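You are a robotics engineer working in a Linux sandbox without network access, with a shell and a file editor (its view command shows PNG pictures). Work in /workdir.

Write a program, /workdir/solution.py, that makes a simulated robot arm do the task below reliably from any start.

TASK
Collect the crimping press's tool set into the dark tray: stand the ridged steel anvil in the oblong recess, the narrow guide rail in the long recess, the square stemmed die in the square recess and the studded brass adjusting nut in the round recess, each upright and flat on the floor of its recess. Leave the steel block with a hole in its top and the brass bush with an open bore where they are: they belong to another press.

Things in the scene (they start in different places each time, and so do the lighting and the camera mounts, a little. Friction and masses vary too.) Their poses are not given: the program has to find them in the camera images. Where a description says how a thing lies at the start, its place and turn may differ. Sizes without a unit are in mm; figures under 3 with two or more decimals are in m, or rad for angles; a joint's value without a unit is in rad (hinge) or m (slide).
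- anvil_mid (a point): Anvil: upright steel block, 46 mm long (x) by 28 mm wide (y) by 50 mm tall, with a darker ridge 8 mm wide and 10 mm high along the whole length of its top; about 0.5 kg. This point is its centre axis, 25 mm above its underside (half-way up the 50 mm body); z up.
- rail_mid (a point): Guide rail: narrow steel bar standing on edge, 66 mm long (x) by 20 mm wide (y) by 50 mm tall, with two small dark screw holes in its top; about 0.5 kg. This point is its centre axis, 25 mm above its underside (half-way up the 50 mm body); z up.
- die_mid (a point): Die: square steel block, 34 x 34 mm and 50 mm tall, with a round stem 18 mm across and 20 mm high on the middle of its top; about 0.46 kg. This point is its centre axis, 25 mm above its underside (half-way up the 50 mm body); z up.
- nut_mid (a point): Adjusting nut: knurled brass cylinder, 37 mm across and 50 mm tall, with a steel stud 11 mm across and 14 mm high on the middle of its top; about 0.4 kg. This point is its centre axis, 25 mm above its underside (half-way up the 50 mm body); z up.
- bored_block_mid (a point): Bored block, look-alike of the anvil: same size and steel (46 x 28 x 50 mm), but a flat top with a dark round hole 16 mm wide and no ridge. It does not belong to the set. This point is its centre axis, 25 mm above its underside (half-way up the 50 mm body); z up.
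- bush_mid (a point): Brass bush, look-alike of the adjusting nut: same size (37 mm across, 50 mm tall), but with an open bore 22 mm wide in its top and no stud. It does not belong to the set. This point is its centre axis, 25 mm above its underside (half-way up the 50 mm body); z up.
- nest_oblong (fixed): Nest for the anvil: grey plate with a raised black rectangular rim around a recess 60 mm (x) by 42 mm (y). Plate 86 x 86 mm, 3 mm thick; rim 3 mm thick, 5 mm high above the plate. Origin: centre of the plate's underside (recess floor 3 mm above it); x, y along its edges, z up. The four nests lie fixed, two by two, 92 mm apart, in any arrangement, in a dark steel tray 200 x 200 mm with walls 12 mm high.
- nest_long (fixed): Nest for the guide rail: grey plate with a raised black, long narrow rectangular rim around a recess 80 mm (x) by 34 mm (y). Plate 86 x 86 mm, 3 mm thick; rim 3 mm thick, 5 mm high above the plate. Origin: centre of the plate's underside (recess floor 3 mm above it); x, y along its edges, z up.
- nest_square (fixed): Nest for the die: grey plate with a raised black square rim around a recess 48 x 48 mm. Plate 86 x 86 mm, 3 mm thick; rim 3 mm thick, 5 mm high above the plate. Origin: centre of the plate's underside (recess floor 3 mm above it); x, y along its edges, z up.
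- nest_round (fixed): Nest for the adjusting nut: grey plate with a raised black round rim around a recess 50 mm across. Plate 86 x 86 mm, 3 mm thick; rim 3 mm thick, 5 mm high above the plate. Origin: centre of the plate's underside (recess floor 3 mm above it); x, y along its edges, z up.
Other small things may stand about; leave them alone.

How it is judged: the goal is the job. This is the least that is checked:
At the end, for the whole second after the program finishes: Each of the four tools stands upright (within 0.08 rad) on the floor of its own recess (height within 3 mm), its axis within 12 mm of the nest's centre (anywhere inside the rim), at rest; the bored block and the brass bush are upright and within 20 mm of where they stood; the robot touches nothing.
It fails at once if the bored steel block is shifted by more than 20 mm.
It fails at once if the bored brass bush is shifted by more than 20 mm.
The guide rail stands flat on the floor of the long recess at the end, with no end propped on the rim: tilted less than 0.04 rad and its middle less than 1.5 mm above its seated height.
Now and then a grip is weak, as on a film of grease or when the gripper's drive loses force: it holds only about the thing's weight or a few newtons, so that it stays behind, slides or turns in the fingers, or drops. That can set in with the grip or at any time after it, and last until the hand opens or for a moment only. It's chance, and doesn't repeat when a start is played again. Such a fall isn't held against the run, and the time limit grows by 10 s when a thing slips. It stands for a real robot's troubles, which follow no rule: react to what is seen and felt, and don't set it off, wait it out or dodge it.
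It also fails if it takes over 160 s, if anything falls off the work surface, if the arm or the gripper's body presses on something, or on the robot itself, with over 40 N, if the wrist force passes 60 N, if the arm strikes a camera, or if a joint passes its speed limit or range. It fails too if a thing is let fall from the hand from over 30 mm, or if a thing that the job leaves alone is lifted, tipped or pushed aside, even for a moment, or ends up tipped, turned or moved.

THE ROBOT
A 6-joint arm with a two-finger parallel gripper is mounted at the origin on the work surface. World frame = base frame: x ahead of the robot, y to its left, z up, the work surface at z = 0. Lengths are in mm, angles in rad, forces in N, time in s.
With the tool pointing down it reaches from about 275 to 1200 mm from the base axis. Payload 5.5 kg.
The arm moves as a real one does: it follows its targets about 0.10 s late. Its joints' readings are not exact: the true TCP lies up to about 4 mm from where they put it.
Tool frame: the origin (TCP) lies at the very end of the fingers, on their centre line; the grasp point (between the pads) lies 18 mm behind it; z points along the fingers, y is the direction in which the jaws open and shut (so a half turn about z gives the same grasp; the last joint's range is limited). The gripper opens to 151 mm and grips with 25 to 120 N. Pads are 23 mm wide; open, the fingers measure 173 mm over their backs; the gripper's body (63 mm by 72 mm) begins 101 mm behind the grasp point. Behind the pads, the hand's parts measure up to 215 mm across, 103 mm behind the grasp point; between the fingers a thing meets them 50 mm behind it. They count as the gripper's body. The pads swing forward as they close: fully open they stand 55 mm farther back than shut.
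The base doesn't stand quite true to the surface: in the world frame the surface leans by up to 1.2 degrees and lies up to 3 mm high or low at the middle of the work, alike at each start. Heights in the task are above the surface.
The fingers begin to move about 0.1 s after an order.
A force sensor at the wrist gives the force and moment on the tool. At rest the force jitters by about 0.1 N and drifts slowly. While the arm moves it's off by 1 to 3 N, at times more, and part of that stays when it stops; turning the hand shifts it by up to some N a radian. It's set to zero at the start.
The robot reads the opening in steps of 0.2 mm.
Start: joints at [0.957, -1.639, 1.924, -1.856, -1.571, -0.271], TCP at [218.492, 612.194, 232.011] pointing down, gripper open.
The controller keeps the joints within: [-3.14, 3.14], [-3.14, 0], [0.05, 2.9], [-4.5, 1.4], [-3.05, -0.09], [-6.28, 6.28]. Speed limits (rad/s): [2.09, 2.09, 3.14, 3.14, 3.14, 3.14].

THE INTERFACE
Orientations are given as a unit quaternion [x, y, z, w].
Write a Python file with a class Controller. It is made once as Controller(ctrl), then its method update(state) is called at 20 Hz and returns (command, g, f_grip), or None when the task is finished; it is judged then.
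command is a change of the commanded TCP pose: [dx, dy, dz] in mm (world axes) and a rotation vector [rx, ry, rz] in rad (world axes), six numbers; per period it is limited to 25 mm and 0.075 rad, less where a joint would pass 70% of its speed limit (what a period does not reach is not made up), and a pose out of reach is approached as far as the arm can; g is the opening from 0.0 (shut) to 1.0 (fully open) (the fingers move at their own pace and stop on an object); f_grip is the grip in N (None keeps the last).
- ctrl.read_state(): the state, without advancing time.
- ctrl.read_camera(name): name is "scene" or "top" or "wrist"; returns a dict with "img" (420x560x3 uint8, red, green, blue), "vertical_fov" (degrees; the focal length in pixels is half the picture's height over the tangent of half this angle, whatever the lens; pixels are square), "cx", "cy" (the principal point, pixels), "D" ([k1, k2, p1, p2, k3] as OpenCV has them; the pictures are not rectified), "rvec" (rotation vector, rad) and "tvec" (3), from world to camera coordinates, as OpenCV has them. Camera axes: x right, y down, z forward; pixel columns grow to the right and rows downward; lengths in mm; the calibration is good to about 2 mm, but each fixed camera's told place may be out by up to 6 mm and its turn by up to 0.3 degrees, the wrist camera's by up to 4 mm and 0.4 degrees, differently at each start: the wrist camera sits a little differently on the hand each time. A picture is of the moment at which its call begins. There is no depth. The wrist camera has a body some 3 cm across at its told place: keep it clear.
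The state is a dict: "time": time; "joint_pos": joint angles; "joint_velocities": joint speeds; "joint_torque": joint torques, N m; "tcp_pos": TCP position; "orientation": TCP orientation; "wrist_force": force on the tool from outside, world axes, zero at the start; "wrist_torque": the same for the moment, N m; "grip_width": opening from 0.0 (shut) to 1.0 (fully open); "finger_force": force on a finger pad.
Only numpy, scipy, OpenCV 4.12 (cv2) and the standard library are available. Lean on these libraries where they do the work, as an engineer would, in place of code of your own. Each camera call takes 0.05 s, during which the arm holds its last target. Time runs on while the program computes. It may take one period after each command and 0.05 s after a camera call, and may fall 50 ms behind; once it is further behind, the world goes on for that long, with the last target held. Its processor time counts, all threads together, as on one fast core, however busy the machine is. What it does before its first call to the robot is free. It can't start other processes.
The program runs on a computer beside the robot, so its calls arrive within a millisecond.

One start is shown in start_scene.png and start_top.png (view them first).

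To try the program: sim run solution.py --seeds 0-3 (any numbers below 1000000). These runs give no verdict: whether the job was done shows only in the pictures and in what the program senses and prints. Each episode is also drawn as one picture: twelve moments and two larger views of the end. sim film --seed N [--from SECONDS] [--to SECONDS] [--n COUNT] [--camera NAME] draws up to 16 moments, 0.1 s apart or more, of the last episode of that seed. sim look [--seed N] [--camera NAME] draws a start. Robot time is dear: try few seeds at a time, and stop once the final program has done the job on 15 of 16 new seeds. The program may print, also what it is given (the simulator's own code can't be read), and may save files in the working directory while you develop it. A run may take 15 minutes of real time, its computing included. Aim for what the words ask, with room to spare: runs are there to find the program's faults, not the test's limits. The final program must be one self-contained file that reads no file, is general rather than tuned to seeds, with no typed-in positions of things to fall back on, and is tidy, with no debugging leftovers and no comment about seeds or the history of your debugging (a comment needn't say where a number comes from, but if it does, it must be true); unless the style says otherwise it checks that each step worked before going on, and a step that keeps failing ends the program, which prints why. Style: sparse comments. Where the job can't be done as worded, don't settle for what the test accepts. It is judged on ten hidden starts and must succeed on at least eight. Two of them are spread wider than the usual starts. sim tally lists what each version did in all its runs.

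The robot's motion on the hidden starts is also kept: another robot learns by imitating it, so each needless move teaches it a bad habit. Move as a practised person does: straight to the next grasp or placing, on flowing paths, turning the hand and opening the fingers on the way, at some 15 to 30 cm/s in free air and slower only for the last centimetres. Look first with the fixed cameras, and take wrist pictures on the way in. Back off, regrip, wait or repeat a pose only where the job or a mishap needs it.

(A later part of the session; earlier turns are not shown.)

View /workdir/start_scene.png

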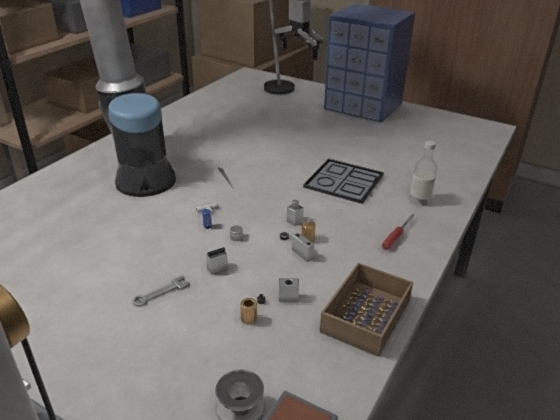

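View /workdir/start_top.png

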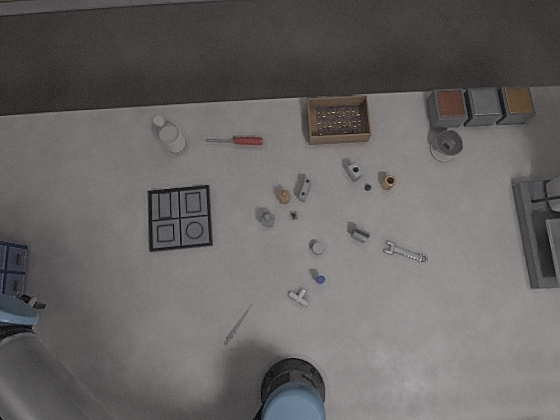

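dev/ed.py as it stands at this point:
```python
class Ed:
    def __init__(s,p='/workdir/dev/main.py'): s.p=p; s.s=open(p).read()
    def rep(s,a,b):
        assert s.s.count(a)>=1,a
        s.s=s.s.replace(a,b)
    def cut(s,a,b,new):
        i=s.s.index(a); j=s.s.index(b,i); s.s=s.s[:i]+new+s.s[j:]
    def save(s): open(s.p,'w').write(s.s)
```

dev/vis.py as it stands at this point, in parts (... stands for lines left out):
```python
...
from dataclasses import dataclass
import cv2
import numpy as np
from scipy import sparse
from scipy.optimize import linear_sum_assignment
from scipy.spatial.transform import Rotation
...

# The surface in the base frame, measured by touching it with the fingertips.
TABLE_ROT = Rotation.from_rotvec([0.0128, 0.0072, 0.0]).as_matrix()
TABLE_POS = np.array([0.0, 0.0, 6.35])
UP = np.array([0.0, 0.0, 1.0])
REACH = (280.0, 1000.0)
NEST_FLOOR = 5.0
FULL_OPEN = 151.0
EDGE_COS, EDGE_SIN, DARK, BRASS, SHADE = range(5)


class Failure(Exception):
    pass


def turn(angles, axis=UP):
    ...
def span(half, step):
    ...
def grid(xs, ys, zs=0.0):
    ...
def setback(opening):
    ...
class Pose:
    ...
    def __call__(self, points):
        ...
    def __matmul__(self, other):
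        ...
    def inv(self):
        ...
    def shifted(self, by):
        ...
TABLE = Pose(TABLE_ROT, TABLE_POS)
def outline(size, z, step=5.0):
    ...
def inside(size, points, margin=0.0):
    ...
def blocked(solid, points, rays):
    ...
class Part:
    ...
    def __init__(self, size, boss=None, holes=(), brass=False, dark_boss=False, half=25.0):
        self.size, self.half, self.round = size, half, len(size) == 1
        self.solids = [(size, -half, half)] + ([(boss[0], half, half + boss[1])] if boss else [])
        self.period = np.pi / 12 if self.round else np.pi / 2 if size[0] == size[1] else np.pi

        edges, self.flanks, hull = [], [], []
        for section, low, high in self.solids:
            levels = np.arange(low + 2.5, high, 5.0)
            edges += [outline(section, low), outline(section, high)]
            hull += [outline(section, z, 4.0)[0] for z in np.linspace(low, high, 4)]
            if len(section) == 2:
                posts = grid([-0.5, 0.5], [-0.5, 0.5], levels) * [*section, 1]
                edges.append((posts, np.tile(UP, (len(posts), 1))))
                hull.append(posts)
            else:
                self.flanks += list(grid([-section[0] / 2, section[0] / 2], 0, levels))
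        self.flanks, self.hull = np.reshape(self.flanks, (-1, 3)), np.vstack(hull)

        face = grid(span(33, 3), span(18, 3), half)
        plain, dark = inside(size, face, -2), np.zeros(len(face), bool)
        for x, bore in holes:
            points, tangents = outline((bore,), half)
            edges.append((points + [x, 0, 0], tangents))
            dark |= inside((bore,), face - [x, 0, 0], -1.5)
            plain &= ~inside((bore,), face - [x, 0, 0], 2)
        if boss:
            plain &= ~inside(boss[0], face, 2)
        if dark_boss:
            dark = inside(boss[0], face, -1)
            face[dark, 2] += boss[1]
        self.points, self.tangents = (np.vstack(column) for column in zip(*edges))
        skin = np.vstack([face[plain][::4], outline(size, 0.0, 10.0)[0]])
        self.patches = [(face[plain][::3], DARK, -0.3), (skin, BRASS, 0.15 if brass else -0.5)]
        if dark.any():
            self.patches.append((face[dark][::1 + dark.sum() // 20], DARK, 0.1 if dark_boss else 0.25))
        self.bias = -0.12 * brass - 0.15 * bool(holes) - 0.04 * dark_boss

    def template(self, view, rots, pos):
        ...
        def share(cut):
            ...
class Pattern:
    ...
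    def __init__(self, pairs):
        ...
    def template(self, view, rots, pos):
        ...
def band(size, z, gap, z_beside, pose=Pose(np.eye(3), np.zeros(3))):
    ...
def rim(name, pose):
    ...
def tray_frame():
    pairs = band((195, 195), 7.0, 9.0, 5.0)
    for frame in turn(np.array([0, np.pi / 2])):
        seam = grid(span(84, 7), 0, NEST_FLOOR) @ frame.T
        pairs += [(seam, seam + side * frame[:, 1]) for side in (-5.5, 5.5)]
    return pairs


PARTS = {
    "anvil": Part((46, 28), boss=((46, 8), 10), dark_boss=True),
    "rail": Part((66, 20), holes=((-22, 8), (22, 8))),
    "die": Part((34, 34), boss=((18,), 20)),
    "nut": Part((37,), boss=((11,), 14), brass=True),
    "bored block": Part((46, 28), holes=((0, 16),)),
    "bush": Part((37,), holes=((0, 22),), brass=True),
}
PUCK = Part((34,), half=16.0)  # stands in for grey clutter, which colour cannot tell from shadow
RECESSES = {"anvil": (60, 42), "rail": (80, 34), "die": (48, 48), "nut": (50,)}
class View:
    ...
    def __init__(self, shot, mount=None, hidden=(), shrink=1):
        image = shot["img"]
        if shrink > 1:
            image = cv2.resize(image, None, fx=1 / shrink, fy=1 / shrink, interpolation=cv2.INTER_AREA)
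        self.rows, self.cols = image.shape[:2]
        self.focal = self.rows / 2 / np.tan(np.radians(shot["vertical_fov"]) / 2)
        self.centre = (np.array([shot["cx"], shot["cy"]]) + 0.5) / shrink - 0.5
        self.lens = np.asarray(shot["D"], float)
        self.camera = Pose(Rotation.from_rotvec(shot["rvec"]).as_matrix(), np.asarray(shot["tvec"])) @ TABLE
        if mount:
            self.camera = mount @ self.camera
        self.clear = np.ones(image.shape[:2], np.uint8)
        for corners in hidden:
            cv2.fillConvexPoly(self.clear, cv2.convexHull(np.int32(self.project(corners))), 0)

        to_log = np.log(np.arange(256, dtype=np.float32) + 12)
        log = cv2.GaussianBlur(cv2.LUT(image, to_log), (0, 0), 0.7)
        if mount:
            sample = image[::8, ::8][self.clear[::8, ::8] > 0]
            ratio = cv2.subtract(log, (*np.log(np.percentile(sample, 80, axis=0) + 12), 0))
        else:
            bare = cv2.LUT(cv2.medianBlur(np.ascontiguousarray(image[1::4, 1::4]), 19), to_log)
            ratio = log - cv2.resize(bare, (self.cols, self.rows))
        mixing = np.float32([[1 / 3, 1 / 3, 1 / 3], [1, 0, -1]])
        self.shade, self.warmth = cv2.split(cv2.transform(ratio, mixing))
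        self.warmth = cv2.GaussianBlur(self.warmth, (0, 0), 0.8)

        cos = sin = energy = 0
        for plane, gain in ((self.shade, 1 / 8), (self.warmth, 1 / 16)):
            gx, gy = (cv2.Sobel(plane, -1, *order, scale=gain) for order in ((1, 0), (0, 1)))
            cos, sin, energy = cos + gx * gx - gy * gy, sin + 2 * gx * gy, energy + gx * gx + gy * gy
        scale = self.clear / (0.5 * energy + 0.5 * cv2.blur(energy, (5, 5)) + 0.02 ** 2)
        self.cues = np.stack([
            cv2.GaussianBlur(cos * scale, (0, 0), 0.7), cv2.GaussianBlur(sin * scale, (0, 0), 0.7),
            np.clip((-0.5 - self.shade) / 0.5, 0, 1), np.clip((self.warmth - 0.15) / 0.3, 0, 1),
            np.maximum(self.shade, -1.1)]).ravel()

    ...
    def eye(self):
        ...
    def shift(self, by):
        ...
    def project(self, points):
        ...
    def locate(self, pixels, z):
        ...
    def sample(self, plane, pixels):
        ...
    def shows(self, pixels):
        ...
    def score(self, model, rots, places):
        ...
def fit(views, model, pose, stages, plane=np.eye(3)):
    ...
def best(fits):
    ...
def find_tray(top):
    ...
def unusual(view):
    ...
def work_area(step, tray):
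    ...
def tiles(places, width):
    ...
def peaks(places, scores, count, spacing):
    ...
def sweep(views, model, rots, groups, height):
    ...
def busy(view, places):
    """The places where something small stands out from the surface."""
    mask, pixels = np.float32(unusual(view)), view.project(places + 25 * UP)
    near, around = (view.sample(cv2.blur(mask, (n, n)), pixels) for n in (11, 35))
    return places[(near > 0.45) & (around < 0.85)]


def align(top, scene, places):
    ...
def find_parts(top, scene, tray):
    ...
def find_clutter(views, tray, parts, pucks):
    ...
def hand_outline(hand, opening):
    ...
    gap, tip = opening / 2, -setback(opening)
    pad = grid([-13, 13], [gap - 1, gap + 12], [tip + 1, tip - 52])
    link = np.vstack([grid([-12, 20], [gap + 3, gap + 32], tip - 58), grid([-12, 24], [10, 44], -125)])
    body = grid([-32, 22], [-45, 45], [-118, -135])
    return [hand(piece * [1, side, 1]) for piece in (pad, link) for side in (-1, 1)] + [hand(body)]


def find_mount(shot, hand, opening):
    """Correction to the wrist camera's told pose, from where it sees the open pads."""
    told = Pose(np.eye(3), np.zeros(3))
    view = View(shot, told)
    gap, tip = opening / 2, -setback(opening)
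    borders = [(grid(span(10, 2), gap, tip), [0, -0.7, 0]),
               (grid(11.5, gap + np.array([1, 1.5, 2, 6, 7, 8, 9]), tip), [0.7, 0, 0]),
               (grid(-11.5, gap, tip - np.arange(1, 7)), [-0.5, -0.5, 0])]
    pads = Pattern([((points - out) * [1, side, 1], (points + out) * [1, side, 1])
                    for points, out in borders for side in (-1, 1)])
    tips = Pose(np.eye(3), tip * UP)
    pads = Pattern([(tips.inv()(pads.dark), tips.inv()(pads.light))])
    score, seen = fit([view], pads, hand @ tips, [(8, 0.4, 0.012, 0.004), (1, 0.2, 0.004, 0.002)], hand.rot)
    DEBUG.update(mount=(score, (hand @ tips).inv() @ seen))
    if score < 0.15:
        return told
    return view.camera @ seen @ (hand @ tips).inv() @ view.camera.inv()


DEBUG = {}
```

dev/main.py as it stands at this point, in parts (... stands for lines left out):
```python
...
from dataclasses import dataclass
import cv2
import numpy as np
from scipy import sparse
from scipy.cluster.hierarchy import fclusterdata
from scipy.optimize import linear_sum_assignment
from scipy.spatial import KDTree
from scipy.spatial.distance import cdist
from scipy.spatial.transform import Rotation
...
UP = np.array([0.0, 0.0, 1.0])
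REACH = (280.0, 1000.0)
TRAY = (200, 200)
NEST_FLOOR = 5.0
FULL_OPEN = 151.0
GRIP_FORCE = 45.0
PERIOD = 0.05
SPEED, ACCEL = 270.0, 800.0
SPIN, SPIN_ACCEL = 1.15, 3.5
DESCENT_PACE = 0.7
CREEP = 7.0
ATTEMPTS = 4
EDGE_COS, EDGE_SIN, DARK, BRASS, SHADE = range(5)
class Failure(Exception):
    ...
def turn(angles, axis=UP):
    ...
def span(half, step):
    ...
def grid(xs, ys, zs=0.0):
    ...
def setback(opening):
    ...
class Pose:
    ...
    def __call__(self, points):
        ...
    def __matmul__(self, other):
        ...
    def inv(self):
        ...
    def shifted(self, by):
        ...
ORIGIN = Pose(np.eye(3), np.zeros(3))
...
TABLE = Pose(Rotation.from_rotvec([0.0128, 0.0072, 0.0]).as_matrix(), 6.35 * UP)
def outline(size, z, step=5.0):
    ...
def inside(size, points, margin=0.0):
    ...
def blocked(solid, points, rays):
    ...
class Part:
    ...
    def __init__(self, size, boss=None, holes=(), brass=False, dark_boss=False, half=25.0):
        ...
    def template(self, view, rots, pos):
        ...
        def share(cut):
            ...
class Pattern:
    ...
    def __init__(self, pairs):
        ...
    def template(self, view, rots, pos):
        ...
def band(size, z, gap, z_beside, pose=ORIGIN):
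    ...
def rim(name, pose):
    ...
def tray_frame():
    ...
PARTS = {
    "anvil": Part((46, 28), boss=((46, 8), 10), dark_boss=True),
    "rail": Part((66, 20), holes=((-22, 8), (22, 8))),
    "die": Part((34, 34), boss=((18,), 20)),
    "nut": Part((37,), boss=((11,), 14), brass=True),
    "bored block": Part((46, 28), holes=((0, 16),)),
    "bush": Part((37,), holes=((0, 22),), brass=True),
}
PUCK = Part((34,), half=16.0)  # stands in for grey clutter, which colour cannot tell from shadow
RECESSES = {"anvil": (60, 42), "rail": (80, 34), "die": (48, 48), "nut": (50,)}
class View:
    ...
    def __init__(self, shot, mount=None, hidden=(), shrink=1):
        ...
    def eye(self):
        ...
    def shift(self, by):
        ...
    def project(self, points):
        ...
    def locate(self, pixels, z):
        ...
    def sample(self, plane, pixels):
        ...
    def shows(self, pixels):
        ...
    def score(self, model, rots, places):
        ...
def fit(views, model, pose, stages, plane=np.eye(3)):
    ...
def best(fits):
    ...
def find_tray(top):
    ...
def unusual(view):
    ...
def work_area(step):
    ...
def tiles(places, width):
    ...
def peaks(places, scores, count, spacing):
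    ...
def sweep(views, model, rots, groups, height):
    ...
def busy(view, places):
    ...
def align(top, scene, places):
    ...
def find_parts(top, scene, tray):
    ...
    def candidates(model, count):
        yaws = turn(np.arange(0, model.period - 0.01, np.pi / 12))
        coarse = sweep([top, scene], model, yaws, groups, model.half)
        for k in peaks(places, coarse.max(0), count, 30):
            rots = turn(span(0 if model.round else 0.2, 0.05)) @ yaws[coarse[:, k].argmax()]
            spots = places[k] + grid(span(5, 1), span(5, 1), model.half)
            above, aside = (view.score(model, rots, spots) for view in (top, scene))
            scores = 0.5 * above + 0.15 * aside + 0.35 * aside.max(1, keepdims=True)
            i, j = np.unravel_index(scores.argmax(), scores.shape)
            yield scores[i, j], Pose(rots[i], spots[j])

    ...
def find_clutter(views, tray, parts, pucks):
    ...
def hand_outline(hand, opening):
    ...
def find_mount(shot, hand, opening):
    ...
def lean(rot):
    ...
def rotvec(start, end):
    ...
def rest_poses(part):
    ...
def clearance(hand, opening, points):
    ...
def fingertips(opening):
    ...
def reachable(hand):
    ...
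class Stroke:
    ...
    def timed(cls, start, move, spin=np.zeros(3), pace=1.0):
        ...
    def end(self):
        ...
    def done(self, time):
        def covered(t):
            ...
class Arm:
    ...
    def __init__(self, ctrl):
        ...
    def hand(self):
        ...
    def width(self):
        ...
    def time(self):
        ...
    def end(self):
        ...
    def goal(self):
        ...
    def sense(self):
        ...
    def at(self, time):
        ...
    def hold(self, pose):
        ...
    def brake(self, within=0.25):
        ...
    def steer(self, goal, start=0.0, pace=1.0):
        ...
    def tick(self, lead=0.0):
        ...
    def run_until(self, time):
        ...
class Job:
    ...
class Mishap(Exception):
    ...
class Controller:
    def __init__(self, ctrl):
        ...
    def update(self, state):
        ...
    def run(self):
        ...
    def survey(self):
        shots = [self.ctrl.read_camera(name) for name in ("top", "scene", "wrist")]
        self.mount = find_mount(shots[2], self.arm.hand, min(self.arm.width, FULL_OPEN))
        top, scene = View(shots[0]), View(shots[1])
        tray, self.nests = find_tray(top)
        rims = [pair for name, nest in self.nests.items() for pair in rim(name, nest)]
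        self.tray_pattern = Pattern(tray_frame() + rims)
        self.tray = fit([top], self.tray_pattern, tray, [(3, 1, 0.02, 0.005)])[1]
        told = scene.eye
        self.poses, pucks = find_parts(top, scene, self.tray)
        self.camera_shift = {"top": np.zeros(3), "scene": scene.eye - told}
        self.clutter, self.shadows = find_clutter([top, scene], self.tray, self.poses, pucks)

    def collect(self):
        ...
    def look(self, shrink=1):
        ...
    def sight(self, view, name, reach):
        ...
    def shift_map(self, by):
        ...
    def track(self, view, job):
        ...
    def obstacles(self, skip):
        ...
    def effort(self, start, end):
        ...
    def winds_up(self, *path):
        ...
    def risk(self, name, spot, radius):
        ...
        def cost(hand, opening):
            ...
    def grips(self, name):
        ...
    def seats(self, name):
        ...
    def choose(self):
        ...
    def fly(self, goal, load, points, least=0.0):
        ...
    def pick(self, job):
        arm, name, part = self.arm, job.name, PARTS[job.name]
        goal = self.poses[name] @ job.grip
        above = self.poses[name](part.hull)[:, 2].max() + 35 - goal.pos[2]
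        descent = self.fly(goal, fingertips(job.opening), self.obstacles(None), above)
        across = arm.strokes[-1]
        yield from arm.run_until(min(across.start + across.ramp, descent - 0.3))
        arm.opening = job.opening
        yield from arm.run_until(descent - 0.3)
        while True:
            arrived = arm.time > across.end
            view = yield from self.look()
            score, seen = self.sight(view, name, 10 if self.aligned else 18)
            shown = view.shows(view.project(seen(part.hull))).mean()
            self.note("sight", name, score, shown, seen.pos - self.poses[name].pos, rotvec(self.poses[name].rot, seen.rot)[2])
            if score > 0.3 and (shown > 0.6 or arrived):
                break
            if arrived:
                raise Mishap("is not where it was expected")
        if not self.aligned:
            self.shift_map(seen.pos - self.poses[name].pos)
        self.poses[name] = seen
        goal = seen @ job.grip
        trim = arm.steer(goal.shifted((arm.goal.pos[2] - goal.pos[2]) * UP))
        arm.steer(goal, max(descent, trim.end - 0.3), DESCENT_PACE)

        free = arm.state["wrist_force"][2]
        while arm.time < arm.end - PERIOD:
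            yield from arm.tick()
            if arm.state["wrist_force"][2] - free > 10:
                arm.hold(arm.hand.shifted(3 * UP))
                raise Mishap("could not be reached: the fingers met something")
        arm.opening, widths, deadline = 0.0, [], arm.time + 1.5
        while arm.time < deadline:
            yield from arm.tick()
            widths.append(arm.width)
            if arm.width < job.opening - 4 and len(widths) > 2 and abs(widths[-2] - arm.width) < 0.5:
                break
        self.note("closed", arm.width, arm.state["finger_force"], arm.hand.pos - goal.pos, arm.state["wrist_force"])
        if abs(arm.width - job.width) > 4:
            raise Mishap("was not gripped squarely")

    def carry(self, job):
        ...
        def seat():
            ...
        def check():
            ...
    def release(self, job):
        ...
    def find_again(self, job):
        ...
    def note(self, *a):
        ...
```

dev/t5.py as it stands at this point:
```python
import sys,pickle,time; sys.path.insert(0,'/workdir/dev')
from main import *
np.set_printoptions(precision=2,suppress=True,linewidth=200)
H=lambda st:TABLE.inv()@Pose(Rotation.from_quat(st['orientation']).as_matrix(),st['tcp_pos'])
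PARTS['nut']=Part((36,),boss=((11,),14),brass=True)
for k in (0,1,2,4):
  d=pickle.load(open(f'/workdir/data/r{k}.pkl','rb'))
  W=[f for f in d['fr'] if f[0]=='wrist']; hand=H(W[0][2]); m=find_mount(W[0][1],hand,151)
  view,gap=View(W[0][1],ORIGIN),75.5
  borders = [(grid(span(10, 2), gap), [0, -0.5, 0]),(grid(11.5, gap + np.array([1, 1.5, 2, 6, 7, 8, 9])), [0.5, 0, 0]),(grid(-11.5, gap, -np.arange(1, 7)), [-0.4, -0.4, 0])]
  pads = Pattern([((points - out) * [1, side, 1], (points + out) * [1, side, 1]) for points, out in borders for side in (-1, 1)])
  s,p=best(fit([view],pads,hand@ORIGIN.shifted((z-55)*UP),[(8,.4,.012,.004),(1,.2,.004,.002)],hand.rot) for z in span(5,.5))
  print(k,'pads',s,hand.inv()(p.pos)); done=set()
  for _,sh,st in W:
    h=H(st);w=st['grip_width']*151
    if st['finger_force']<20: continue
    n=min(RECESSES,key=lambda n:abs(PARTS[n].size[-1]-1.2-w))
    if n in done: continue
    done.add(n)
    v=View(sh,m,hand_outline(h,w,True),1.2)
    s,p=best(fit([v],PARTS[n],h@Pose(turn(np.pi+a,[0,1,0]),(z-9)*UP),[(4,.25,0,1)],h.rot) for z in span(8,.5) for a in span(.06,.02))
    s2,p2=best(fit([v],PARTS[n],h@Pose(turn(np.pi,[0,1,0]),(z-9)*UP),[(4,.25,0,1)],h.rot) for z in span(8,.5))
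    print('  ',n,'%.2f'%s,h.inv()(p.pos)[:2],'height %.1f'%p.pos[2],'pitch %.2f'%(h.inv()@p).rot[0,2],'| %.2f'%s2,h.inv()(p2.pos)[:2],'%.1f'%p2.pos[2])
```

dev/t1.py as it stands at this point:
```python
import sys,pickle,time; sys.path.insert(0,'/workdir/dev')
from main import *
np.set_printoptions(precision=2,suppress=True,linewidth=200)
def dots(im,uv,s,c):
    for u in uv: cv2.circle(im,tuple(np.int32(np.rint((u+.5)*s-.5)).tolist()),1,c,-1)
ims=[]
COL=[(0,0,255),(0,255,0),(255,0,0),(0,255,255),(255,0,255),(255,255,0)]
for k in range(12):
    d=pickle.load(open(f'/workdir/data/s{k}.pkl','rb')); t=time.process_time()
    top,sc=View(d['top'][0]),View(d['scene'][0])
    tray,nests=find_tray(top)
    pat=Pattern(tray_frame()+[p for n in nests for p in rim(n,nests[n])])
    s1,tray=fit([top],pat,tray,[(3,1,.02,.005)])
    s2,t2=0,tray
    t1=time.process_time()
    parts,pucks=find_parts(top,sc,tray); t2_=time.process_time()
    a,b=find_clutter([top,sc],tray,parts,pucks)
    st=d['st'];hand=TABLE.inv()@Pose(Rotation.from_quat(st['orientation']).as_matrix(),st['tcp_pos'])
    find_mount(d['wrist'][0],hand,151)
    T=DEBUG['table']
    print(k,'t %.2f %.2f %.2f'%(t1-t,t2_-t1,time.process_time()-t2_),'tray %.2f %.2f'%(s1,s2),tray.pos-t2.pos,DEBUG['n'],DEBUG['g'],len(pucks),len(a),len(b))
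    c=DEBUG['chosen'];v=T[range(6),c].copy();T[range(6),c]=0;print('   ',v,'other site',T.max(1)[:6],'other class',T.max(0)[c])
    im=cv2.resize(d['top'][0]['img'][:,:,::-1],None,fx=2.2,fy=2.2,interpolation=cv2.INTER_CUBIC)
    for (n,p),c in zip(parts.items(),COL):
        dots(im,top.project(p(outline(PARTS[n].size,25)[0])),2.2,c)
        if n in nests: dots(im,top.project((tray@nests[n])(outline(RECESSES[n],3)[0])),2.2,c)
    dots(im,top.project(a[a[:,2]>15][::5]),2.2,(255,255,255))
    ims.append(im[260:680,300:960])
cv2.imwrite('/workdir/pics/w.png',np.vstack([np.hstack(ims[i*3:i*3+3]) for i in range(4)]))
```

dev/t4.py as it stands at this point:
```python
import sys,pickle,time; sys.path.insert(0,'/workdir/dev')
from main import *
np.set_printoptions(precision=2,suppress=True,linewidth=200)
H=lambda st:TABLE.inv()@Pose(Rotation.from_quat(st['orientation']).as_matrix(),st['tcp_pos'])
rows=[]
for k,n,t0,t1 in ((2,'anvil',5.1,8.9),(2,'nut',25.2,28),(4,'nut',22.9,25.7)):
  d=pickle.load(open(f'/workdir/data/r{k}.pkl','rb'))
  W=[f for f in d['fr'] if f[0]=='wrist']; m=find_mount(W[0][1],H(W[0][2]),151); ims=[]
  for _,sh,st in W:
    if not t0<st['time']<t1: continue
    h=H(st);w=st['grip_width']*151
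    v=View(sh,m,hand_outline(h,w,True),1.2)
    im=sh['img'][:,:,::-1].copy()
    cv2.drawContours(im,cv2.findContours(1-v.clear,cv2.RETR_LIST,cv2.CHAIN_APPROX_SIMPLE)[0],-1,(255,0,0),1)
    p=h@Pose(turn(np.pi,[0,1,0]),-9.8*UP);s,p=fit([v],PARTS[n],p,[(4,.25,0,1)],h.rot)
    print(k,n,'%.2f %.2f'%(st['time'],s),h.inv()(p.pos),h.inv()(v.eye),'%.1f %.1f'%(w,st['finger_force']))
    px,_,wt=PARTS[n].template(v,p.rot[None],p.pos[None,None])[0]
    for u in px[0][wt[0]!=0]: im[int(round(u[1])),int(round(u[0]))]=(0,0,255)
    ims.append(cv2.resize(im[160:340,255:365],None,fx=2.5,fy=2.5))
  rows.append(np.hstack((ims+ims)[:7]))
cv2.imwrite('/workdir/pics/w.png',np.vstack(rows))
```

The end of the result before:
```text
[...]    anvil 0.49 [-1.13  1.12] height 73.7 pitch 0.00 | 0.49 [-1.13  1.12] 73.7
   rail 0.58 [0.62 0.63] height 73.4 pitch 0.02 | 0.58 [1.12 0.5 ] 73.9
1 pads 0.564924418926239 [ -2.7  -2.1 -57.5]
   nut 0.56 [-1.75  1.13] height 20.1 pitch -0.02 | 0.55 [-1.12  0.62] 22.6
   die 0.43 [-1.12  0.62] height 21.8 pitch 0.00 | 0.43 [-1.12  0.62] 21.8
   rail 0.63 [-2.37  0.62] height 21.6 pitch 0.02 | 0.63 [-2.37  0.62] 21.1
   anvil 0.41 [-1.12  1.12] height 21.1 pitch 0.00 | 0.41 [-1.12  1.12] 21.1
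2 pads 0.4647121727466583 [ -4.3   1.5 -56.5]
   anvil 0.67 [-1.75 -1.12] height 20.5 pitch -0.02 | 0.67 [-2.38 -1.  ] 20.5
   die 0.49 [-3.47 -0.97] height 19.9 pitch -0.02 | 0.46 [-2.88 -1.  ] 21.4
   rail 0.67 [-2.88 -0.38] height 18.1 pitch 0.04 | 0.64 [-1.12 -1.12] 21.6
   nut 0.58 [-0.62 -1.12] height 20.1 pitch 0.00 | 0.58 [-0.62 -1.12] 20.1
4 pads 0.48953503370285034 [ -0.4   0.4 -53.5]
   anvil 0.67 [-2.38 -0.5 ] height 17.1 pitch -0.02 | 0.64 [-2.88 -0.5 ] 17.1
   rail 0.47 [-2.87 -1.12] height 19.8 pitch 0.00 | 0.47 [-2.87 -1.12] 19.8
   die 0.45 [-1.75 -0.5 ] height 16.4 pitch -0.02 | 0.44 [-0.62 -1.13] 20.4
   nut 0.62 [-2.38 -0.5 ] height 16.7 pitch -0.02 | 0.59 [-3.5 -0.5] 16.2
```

```bash
cd /workdir; PYTHONPATH=dev python3 - <<'E'
from ed import Ed
e=Ed()
e.cut("def find_mount","def lean",'''def find_mount(shot, hand):
    """Correction to the wrist camera's told pose, from where it sees the fully open pads."""
    view, gap = View(shot, ORIGIN), FULL_OPEN / 2
    borders = [(grid(span(10, 1), gap), [0, -0.5, 0]),
               (grid(11.5, gap + np.r_[1:2.1:0.25, 6:9.1:0.5]), [0.5, 0, 0]),
               (grid(-11.5, gap, -np.arange(1, 7, 0.5)), [-0.4, -0.4, 0])]
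    pads = Pattern([((points - out) * [1, side, 1], (points + out) * [1, side, 1])
                    for points, out in borders for side in (-1, 1)])
    tips = hand @ ORIGIN.shifted(-OPEN_TIPS * UP)
    score, seen = best(fit([view], pads, tips @ ORIGIN.shifted(z * UP), [(9, 0.5, 0, 1), (1, 0.2, 0.012, 0.003)],
                           hand.rot) for z in np.arange(-2, 11, 0.75))
    DEBUG["mount"] = score, tips.inv()(seen.pos)
    return view.camera @ seen @ tips.inv() @ view.camera.inv() if score > 0.15 else ORIGIN


''')
e.rep("FULL_OPEN = 151.0\n","FULL_OPEN = 151.0\nOPEN_TIPS = 61.0  # where the wrist camera sees the open fingertips, behind the TCP\n")
e.rep("self.arm.hand, min(self.arm.width, FULL_OPEN))\n        top","self.arm.hand)\n        top")
e.rep("Part((37,)","Part((36,)")
e.cut("    mask, pixels = np.float32(unusual","\n\ndef align",'''    share = cv2.blur(np.float32(unusual(view)), (9, 9))
    return places[view.sample(share, view.project(places + 22 * UP)) > 0.5]
''')
e.rep("something small stands","something stands")
e.cut("        wary = not","        above =","")
e.rep("(top + 12 - goal.pos[2]) * wary * UP), descent","(top + 8 - goal.pos[2]) * UP), descent")
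e.rep("        arm.steer(goal.shifted((top + 8","        gate = arm.steer(goal.shifted((top + 8")
e.cut("        if wary:","\n    def close",'''        ready = trim.end - 0.2 if np.linalg.norm(trim.move) > (job.opening - job.width) / 4 else 0
        arm.steer(goal, max(gate.end - gate.ramp - PERIOD, across.end - 0.3, ready), DESCENT_PACE)
''')
e.rep("if score > 0.25:\n                    break","if score > (0.28 if arrived else 0.38):\n                    break")
e.rep("10 if self.aligned else 18","11 if self.aligned else 18")
e.rep("if scores[i, j] < max(0.25, still + 0.08):","if scores[i, j] < max(0.25, still + 0.1) or (abs(slide) < 2 and abs(pitch) < 0.06):")
e.save()
e=Ed('dev/t5.py'); e.rep(",hand,151",",hand"); e.rep("    s2,p2=","""    if n=='rail': print(sorted([(round(fit([v],Part((66,20),holes=((-a,b),(a,b))),p,[(1,.25,0,1)],h.rot)[0],2),a,b) for a in (19,20,20.5,21,21.5,22) for b in (9,10,11,12,13)])[-3:])
    s2,p2="""); e.rep("(0,1,2,4)","(1,2,4)"); e.save()
e=Ed('dev/t1.py'); e.rep(",hand,151)",",hand); print(DEBUG['mount'])"); e.save()
E
export OPENBLAS_NUM_THREADS=1; python3 dev/t5.py; python3 dev/t1.py
```

View /workdir/pics/w.png

```text
1 pads 0.564924418926239 [ -2.7  -2.1 -57.5]
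   nut 0.58 [-4.    0.62] height 20.6 pitch -0.04 | 0.56 [-2.88  0.  ] 25.1
   die 0.43 [-2.88  0.62] height 22.8 pitch -0.02 | 0.42 [-3.5   0.62] 22.8
[(0.75, 22, 11), (0.75, 22, 13), (0.78, 22, 12)]
   rail 0.63 [-2.88  0.  ] height 26.1 pitch 0.00 | 0.63 [-2.88  0.  ] 26.1
   anvil 0.41 [-2.37  0.63] height 25.1 pitch 0.00 | 0.41 [-2.37  0.63] 25.1
2 pads 0.4647121727466583 [ -4.3   1.5 -56.5]
   anvil 0.66 [-3.5   0.13] height 24.5 pitch -0.02 | 0.64 [-3.5   0.13] 25.5
   die 0.45 [-4.    0.13] height 25.9 pitch -0.02 | 0.42 [-3.92  0.08] 26.4
[(0.74, 22, 11), (0.75, 22, 12), (0.75, 22, 13)]
   rail 0.64 [-4.    0.62] height 24.1 pitch 0.02 | 0.64 [-4.    0.62] 22.6
   nut 0.59 [-2.87  0.13] height 23.6 pitch 0.00 | 0.59 [-2.87  0.13] 23.6
4 pads 0.48953503370285034 [ -0.4   0.4 -53.5]
   anvil 0.68 [-1.12 -0.  ] height 26.1 pitch -0.02 | 0.67 [-1.13  0.  ] 27.1
[(0.58, 22, 11), (0.59, 22, 12), (0.59, 22, 13)]
   rail 0.46 [-3.5   0.12] height 23.8 pitch 0.00 | 0.46 [-3.5   0.12] 23.8
   die 0.47 [-0.62  0.  ] height 26.9 pitch 0.00 | 0.47 [-0.62  0.  ] 26.9
   nut 0.63 [-2.88  0.62] height 20.7 pitch -0.04 | 0.61 [-4.    0.62] 20.7
(0.5164843797683716, array([-3.5 ,  1.5 ,  3.25]))
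0 t 0.13 1.03 0.10 tray 0.50 0.00 [0. 0. 0.] 10857 18 2 1758 38393
    [0.42 0.4  0.49 0.63 0.62 0.53] other site [0.31 0.15 0.45 0.42 0.34 0.48] other class [0.27 0.33 0.39 0.48 0.38 0.42]
(0.524394690990448, array([-3., -2.,  4.]))
1 t 0.08 2.43 0.12 tray 0.46 0.00 [0. 0. 0.] 12065 21 1 3164 43208
    [0.65 0.36 0.59 0.66 0.66 0.77] other site [0.43 0.18 0.36 0.45 0.58 0.57] other class [0.58 0.25 0.43 0.57 0.46 0.45]
(0.45276424288749695, array([-4.5 ,  1.5 ,  4.75]))
2 t 0.09 1.13 0.14 tray 0.43 0.00 [0. 0. 0.] 10768 23 1 4873 37494
    [0.51 0.49 0.44 0.57 0.69 0.62] other site [0.4  0.29 0.27 0.38 0.38 0.56] other class [0.38 0.31 0.33 0.56 0.4  0.38]
(0.5165148973464966, array([-0.5,  0.5,  2.5]))
3 t 0.10 1.71 0.15 tray 0.49 0.00 [0. 0. 0.] 9784 18 1 2960 35225
    [0.54 0.58 0.42 0.55 0.64 0.64] other site [0.35 0.2  0.27 0.35 0.35 0.55] other class [0.35 0.27 0.36 0.55 0.38 0.35]
(0.5032363533973694, array([-0.5 ,  0.5 ,  7.75]))
4 t 0.09 1.01 0.14 tray 0.52 0.00 [0. 0. 0.] 8909 17 1 1929 30944
    [0.65 0.49 0.51 0.54 0.69 0.64] other site [0.44 0.17 0.29 0.44 0.47 0.47] other class [0.47 0.33 0.43 0.47 0.44 0.44]
(0.5281018018722534, array([1.52, 1.54, 6.25]))
5 t 0.11 1.46 0.15 tray 0.51 0.00 [0. 0. 0.] 11029 24 2 3023 37038
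    [0.66 0.54 0.61 0.57 0.65 0.72] other site [0.38 0.19 0.35 0.41 0.56 0.44] other class [0.56 0.   0.55 0.44 0.38 0.38]
(0.5995593070983887, array([-1.5 ,  1.5 ,  1.75]))
6 t 0.11 1.02 0.13 tray 0.45 0.00 [0. 0. 0.] 9485 17 2 1154 34003
    [0.55 0.41 0.49 0.65 0.59 0.74] other site [0.35 0.2  0.36 0.41 0.39 0.58] other class [0.38 0.34 0.42 0.58 0.36 0.43]
(0.5202552676200867, array([-1.02, -0.54,  3.25]))
7 t 0.13 1.21 0.12 tray 0.50 0.00 [0. 0. 0.] 9750 20 2 2654 34756
    [0.56 0.51 0.43 0.46 0.59 0.55] other site [0.3  0.26 0.29 0.31 0.42 0.45] other class [0.42 0.3  0.44 0.45 0.36 0.24]
(0.48209577798843384, array([-1.48, -0.56,  3.25]))
8 t 0.10 2.02 0.14 tray 0.57 0.00 [0. 0. 0.] 10043 21 3 2185 35149
    [0.54 0.48 0.44 0.52 0.59 0.65] other site [0.35 0.22 0.28 0.37 0.37 0.43] other class [0.37 0.31 0.43 0.43 0.35 0.37]
(0.5062807202339172, array([-0.48,  2.44,  3.25]))
9 t 0.13 1.29 0.15 tray 0.53 0.00 [0. 0. 0.] 10507 20 4 2354 37287
    [0.49 0.4  0.63 0.66 0.66 0.55] other site [0.4  0.24 0.39 0.43 0.35 0.55] other class [0.35 0.32 0.54 0.55 0.4  0.43]
(0.582587480545044, array([-4.  , -2.  ,  6.25]))
10 t 0.11 1.64 0.16 tray 0.39 0.00 [0. 0. 0.] 10266 19 1 1339 34731
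    [0.51 0.53 0.53 0.59 0.56 0.68] other site [0.35 0.3  0.38 0.48 0.34 0.44] other class [0.35 0.37 0.38 0.44 0.45 0.48]
(0.6668115854263306, array([-4.5,  2. ,  5.5]))
11 t 0.10 1.99 0.13 tray 0.51 0.00 [0. 0. 0.] 9089 17 1 3101 31993
    [0.51 0.41 0.48 0.5  0.6  0.63] other site [0.34 0.23 0.4  0.34 0.37 0.52] other class [0.37 0.34 0.27 0.52 0.4  0.34]
```

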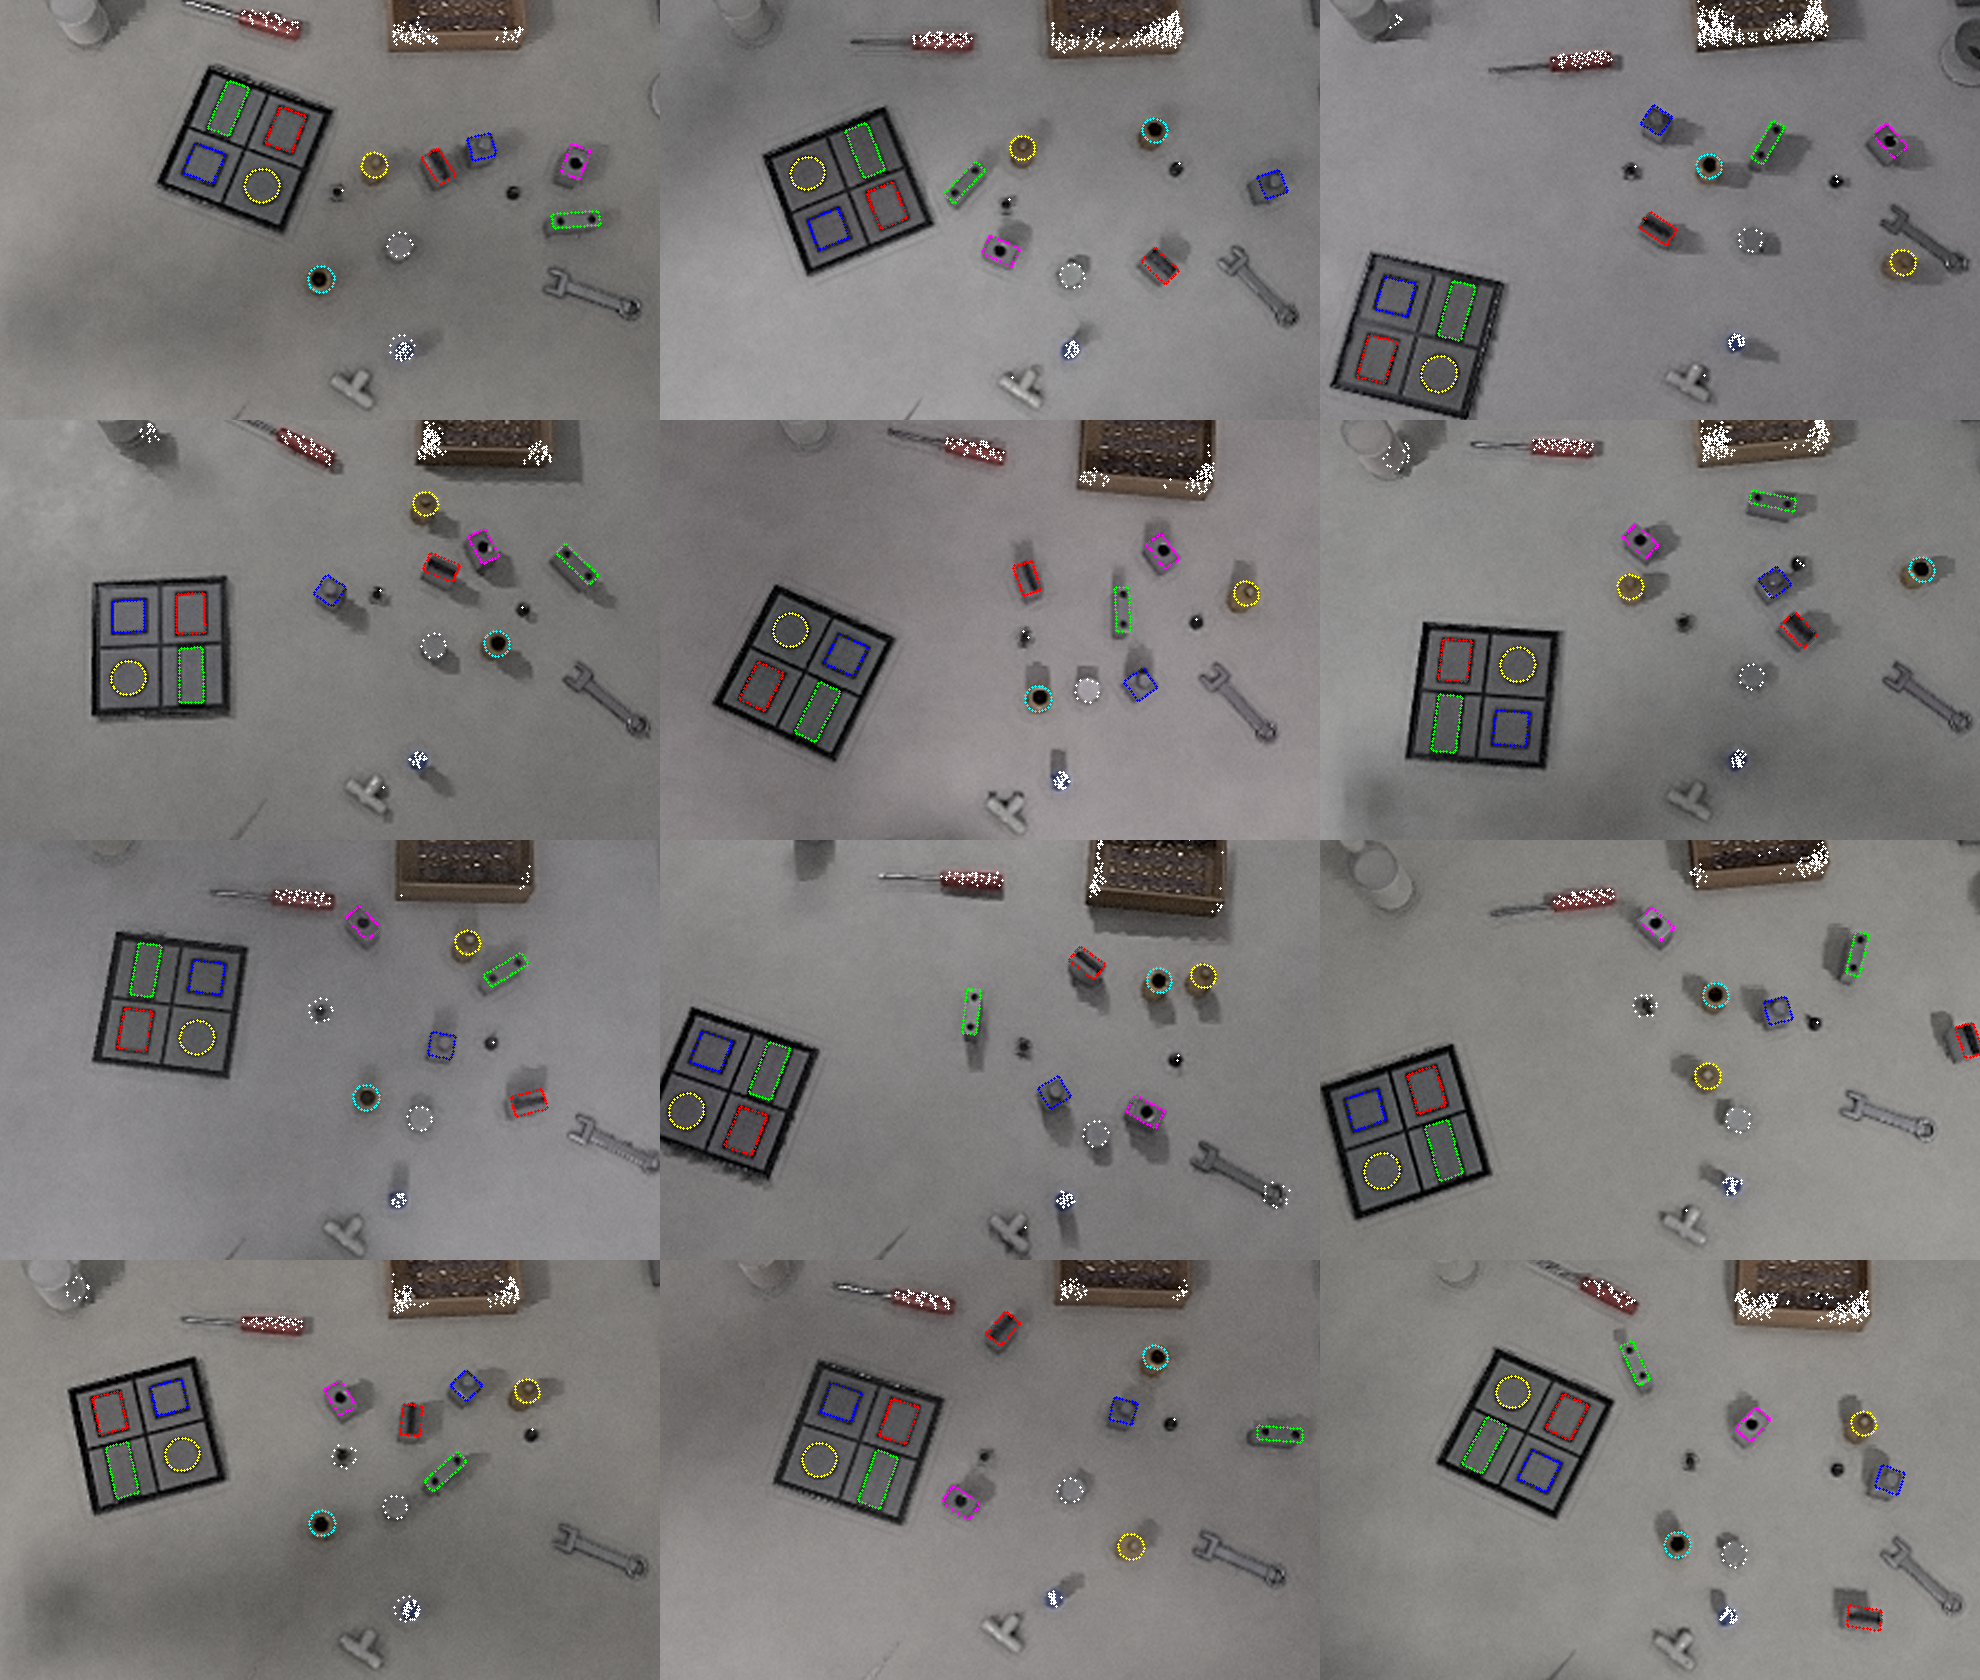

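```bash
cd /workdir; PYTHONPATH=dev python3 - <<'E'
from ed import Ed
e=Ed()
e.rep("((-20, 11), (20, 11))","((-22, 12), (22, 12))")
e.rep("-0.12 * brass - 0.15 * bool(holes) - 0.04 * dark_boss","-0.12 * brass")
e.cut("        if mount:\n            sample","        mixing",'''        sample = image[::8, ::8][self.clear[::8, ::8] > 0]
        surface = np.float32(np.log(np.percentile(sample, 80, axis=0) + 12))
        if mount:
            ratio = cv2.subtract(log, (*surface.tolist(), 0))
        else:
            bare = cv2.LUT(cv2.medianBlur(np.ascontiguousarray(image[1::4, 1::4]), 19), to_log)
            ratio = log - cv2.resize(np.maximum(bare, surface - 0.35), (self.cols, self.rows))
''')
e.rep("        self.cues = np.stack([","        # From close by, steel mirrors the dark hand, so darkness does not mark holes there.\n        dark = np.zeros_like(self.shade) if mount else np.clip((-0.5 - self.shade) / 0.5, 0, 1)\n        self.cues = np.stack([")
e.rep("            np.clip((-0.5 - self.shade) / 0.5, 0, 1), np","            dark, np")
e.rep("        for k in peaks(places, coarse.max(0), count, 30):\n            rots = turn(span(0 if model.round else 0.2, 0.05)) @ yaws[coarse[:, k].argmax()]\n","        rots = yaws if model.round else turn(np.arange(0, model.period, 0.07))\n        for k in peaks(places, coarse.max(0), count, 30):\n")
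e.rep("grid(span(5, 1), span(5, 1), model.half)","grid(span(6, 1.2), span(6, 1.2), model.half)")
e.save()
E
cat > dev/t6.py <<'E'
import sys,pickle,time; sys.path.insert(0,'/workdir/dev')
from main import *
np.set_printoptions(precision=2,suppress=True,linewidth=200)
H=lambda st:TABLE.inv()@Pose(Rotation.from_quat(st['orientation']).as_matrix(),st['tcp_pos'])
for k in sys.argv[1:]:
  d=pickle.load(open(f'/workdir/data/r{k}.pkl','rb'))
  W=[f for f in d['fr'] if f[0]=='wrist']; m=find_mount(W[0][1],H(W[0][2]))
  tray,nests=find_tray(View(d['fr'][0][1]));pat=tray_detail(nests);A=[];b=[];zs=[]
  for _,sh,st in W:
    h=H(st);w=st['grip_width']*151
    if h.pos[2]>130 or np.linalg.norm(h.pos-tray.pos)>170: continue
    v=View(sh,m,hand_outline(h,w,False),1.2)
    if v.shows(v.project(tray(pat.dark))).mean()<.45: continue
    s,p=fit([v],pat,tray,[(16,1,0,1),(2,.25,.02,.004),(1,.25,0,1)])
    zs.append(best(fit([v],pat,p.shifted(z*UP),[(4,.5,0,1)]) for z in span(8,1))[1].pos[2])
    A.append(np.c_[np.eye(2),h.rot[:2,:2]]);b.append(p.pos[:2])
  A=np.vstack(A);b=np.hstack(b);x=np.linalg.lstsq(A,b)[0]
  print(k,len(b)//2,'bias in tool',x[2:],'rms %.2f'%(A@x-b).std(),'sd',np.sqrt(np.diag(np.linalg.inv(A.T@A)))[2].round(2),'z',np.median(zs))
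E
export OPENBLAS_NUM_THREADS=1; python3 dev/t6.py 0 1 2 4; python3 dev/t1.py | grep -v array
```

```text
0 4 bias in tool [-1.66 -0.19] rms 0.68 sd 0.71 z 3.0
1 18 bias in tool [-1.52 -0.83] rms 0.89 sd 0.32 z 5.0
2 18 bias in tool [-2.27  0.15] rms 0.74 sd 0.26 z 4.0
4 18 bias in tool [ 3.73 -0.43] rms 0.67 sd 2.21 z 5.0
0 t 2.31 7.64 0.18 tray 0.50 0.00 [0. 0. 0.] 10767 18 2 4473 38848
    [0.45 0.6  0.5  0.63 0.77 0.68] other site [0.35 0.3  0.47 0.42 0.51 0.63] other class [0.41 0.33 0.39 0.63 0.47 0.51]
1 t 0.17 5.14 0.13 tray 0.46 0.00 [0. 0. 0.] 11871 21 1 21107 42426
    [0.7  0.54 0.58 0.66 0.8  0.92] other site [0.46 0.32 0.37 0.45 0.74 0.72] other class [0.74 0.26 0.51 0.72 0.47 0.45]
2 t 0.14 1.94 0.19 tray 0.43 0.00 [0. 0. 0.] 12241 23 1 10618 44772
    [0.55 0.69 0.43 0.57 0.83 0.77] other site [0.43 0.46 0.27 0.38 0.55 0.71] other class [0.55 0.31 0.34 0.71 0.43 0.38]
3 t 0.11 1.36 0.15 tray 0.49 0.00 [0. 0. 0.] 11505 18 1 6328 43056
    [0.58 0.77 0.41 0.55 0.79 0.79] other site [0.39 0.29 0.3  0.35 0.5  0.7 ] other class [0.5  0.27 0.36 0.7  0.39 0.41]
4 t 0.12 1.91 0.13 tray 0.51 0.00 [0. 0. 0.] 10649 17 1 8438 39562
    [0.7  0.67 0.53 0.54 0.83 0.79] other site [0.46 0.33 0.3  0.44 0.67 0.62] other class [0.67 0.33 0.43 0.62 0.46 0.49]
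5 t 0.11 1.63 0.15 tray 0.51 0.00 [0. 0. 0.] 12456 24 2 8531 44264
    [0.69 0.72 0.61 0.57 0.79 0.87] other site [0.42 0.32 0.34 0.41 0.7  0.59] other class [0.7  0.   0.55 0.59 0.42 0.38]
6 t 0.12 1.86 0.14 tray 0.45 0.00 [0. 0. 0.] 9675 17 2 19987 35717
    [0.58 0.6  0.49 0.65 0.74 0.89] other site [0.37 0.32 0.39 0.41 0.53 0.73] other class [0.53 0.34 0.42 0.73 0.37 0.53]
7 t 0.11 1.56 0.16 tray 0.50 0.00 [0. 0. 0.] 10235 20 2 6313 36905
    [0.61 0.69 0.43 0.46 0.74 0.71] other site [0.35 0.41 0.29 0.31 0.58 0.6 ] other class [0.58 0.27 0.44 0.6  0.36 0.27]
8 t 0.16 6.48 0.17 tray 0.56 0.00 [0. 0. 0.] 10714 21 2 17699 38603
    [0.59 0.68 0.44 0.51 0.74 0.8 ] other site [0.4  0.39 0.28 0.37 0.53 0.57] other class [0.53 0.33 0.43 0.57 0.4  0.51]
9 t 0.09 1.27 0.14 tray 0.53 0.00 [0. 0. 0.] 10759 20 4 6006 39111
    [0.52 0.59 0.63 0.66 0.81 0.7 ] other site [0.45 0.34 0.39 0.41 0.5  0.7 ] other class [0.5  0.32 0.54 0.7  0.45 0.41]
10 t 0.11 1.44 0.16 tray 0.39 0.00 [0. 0. 0.] 11172 19 1 6713 39782
    [0.55 0.71 0.53 0.59 0.73 0.83] other site [0.39 0.46 0.38 0.48 0.49 0.59] other class [0.39 0.38 0.39 0.59 0.45 0.48]
11 t 0.13 2.12 0.17 tray 0.51 0.00 [0. 0. 0.] 10696 19 1 13232 39957
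    [0.55 0.62 0.47 0.51 0.74 0.78] other site [0.37 0.39 0.4  0.34 0.51 0.67] other class [0.51 0.37 0.27 0.67 0.42 0.45]
```

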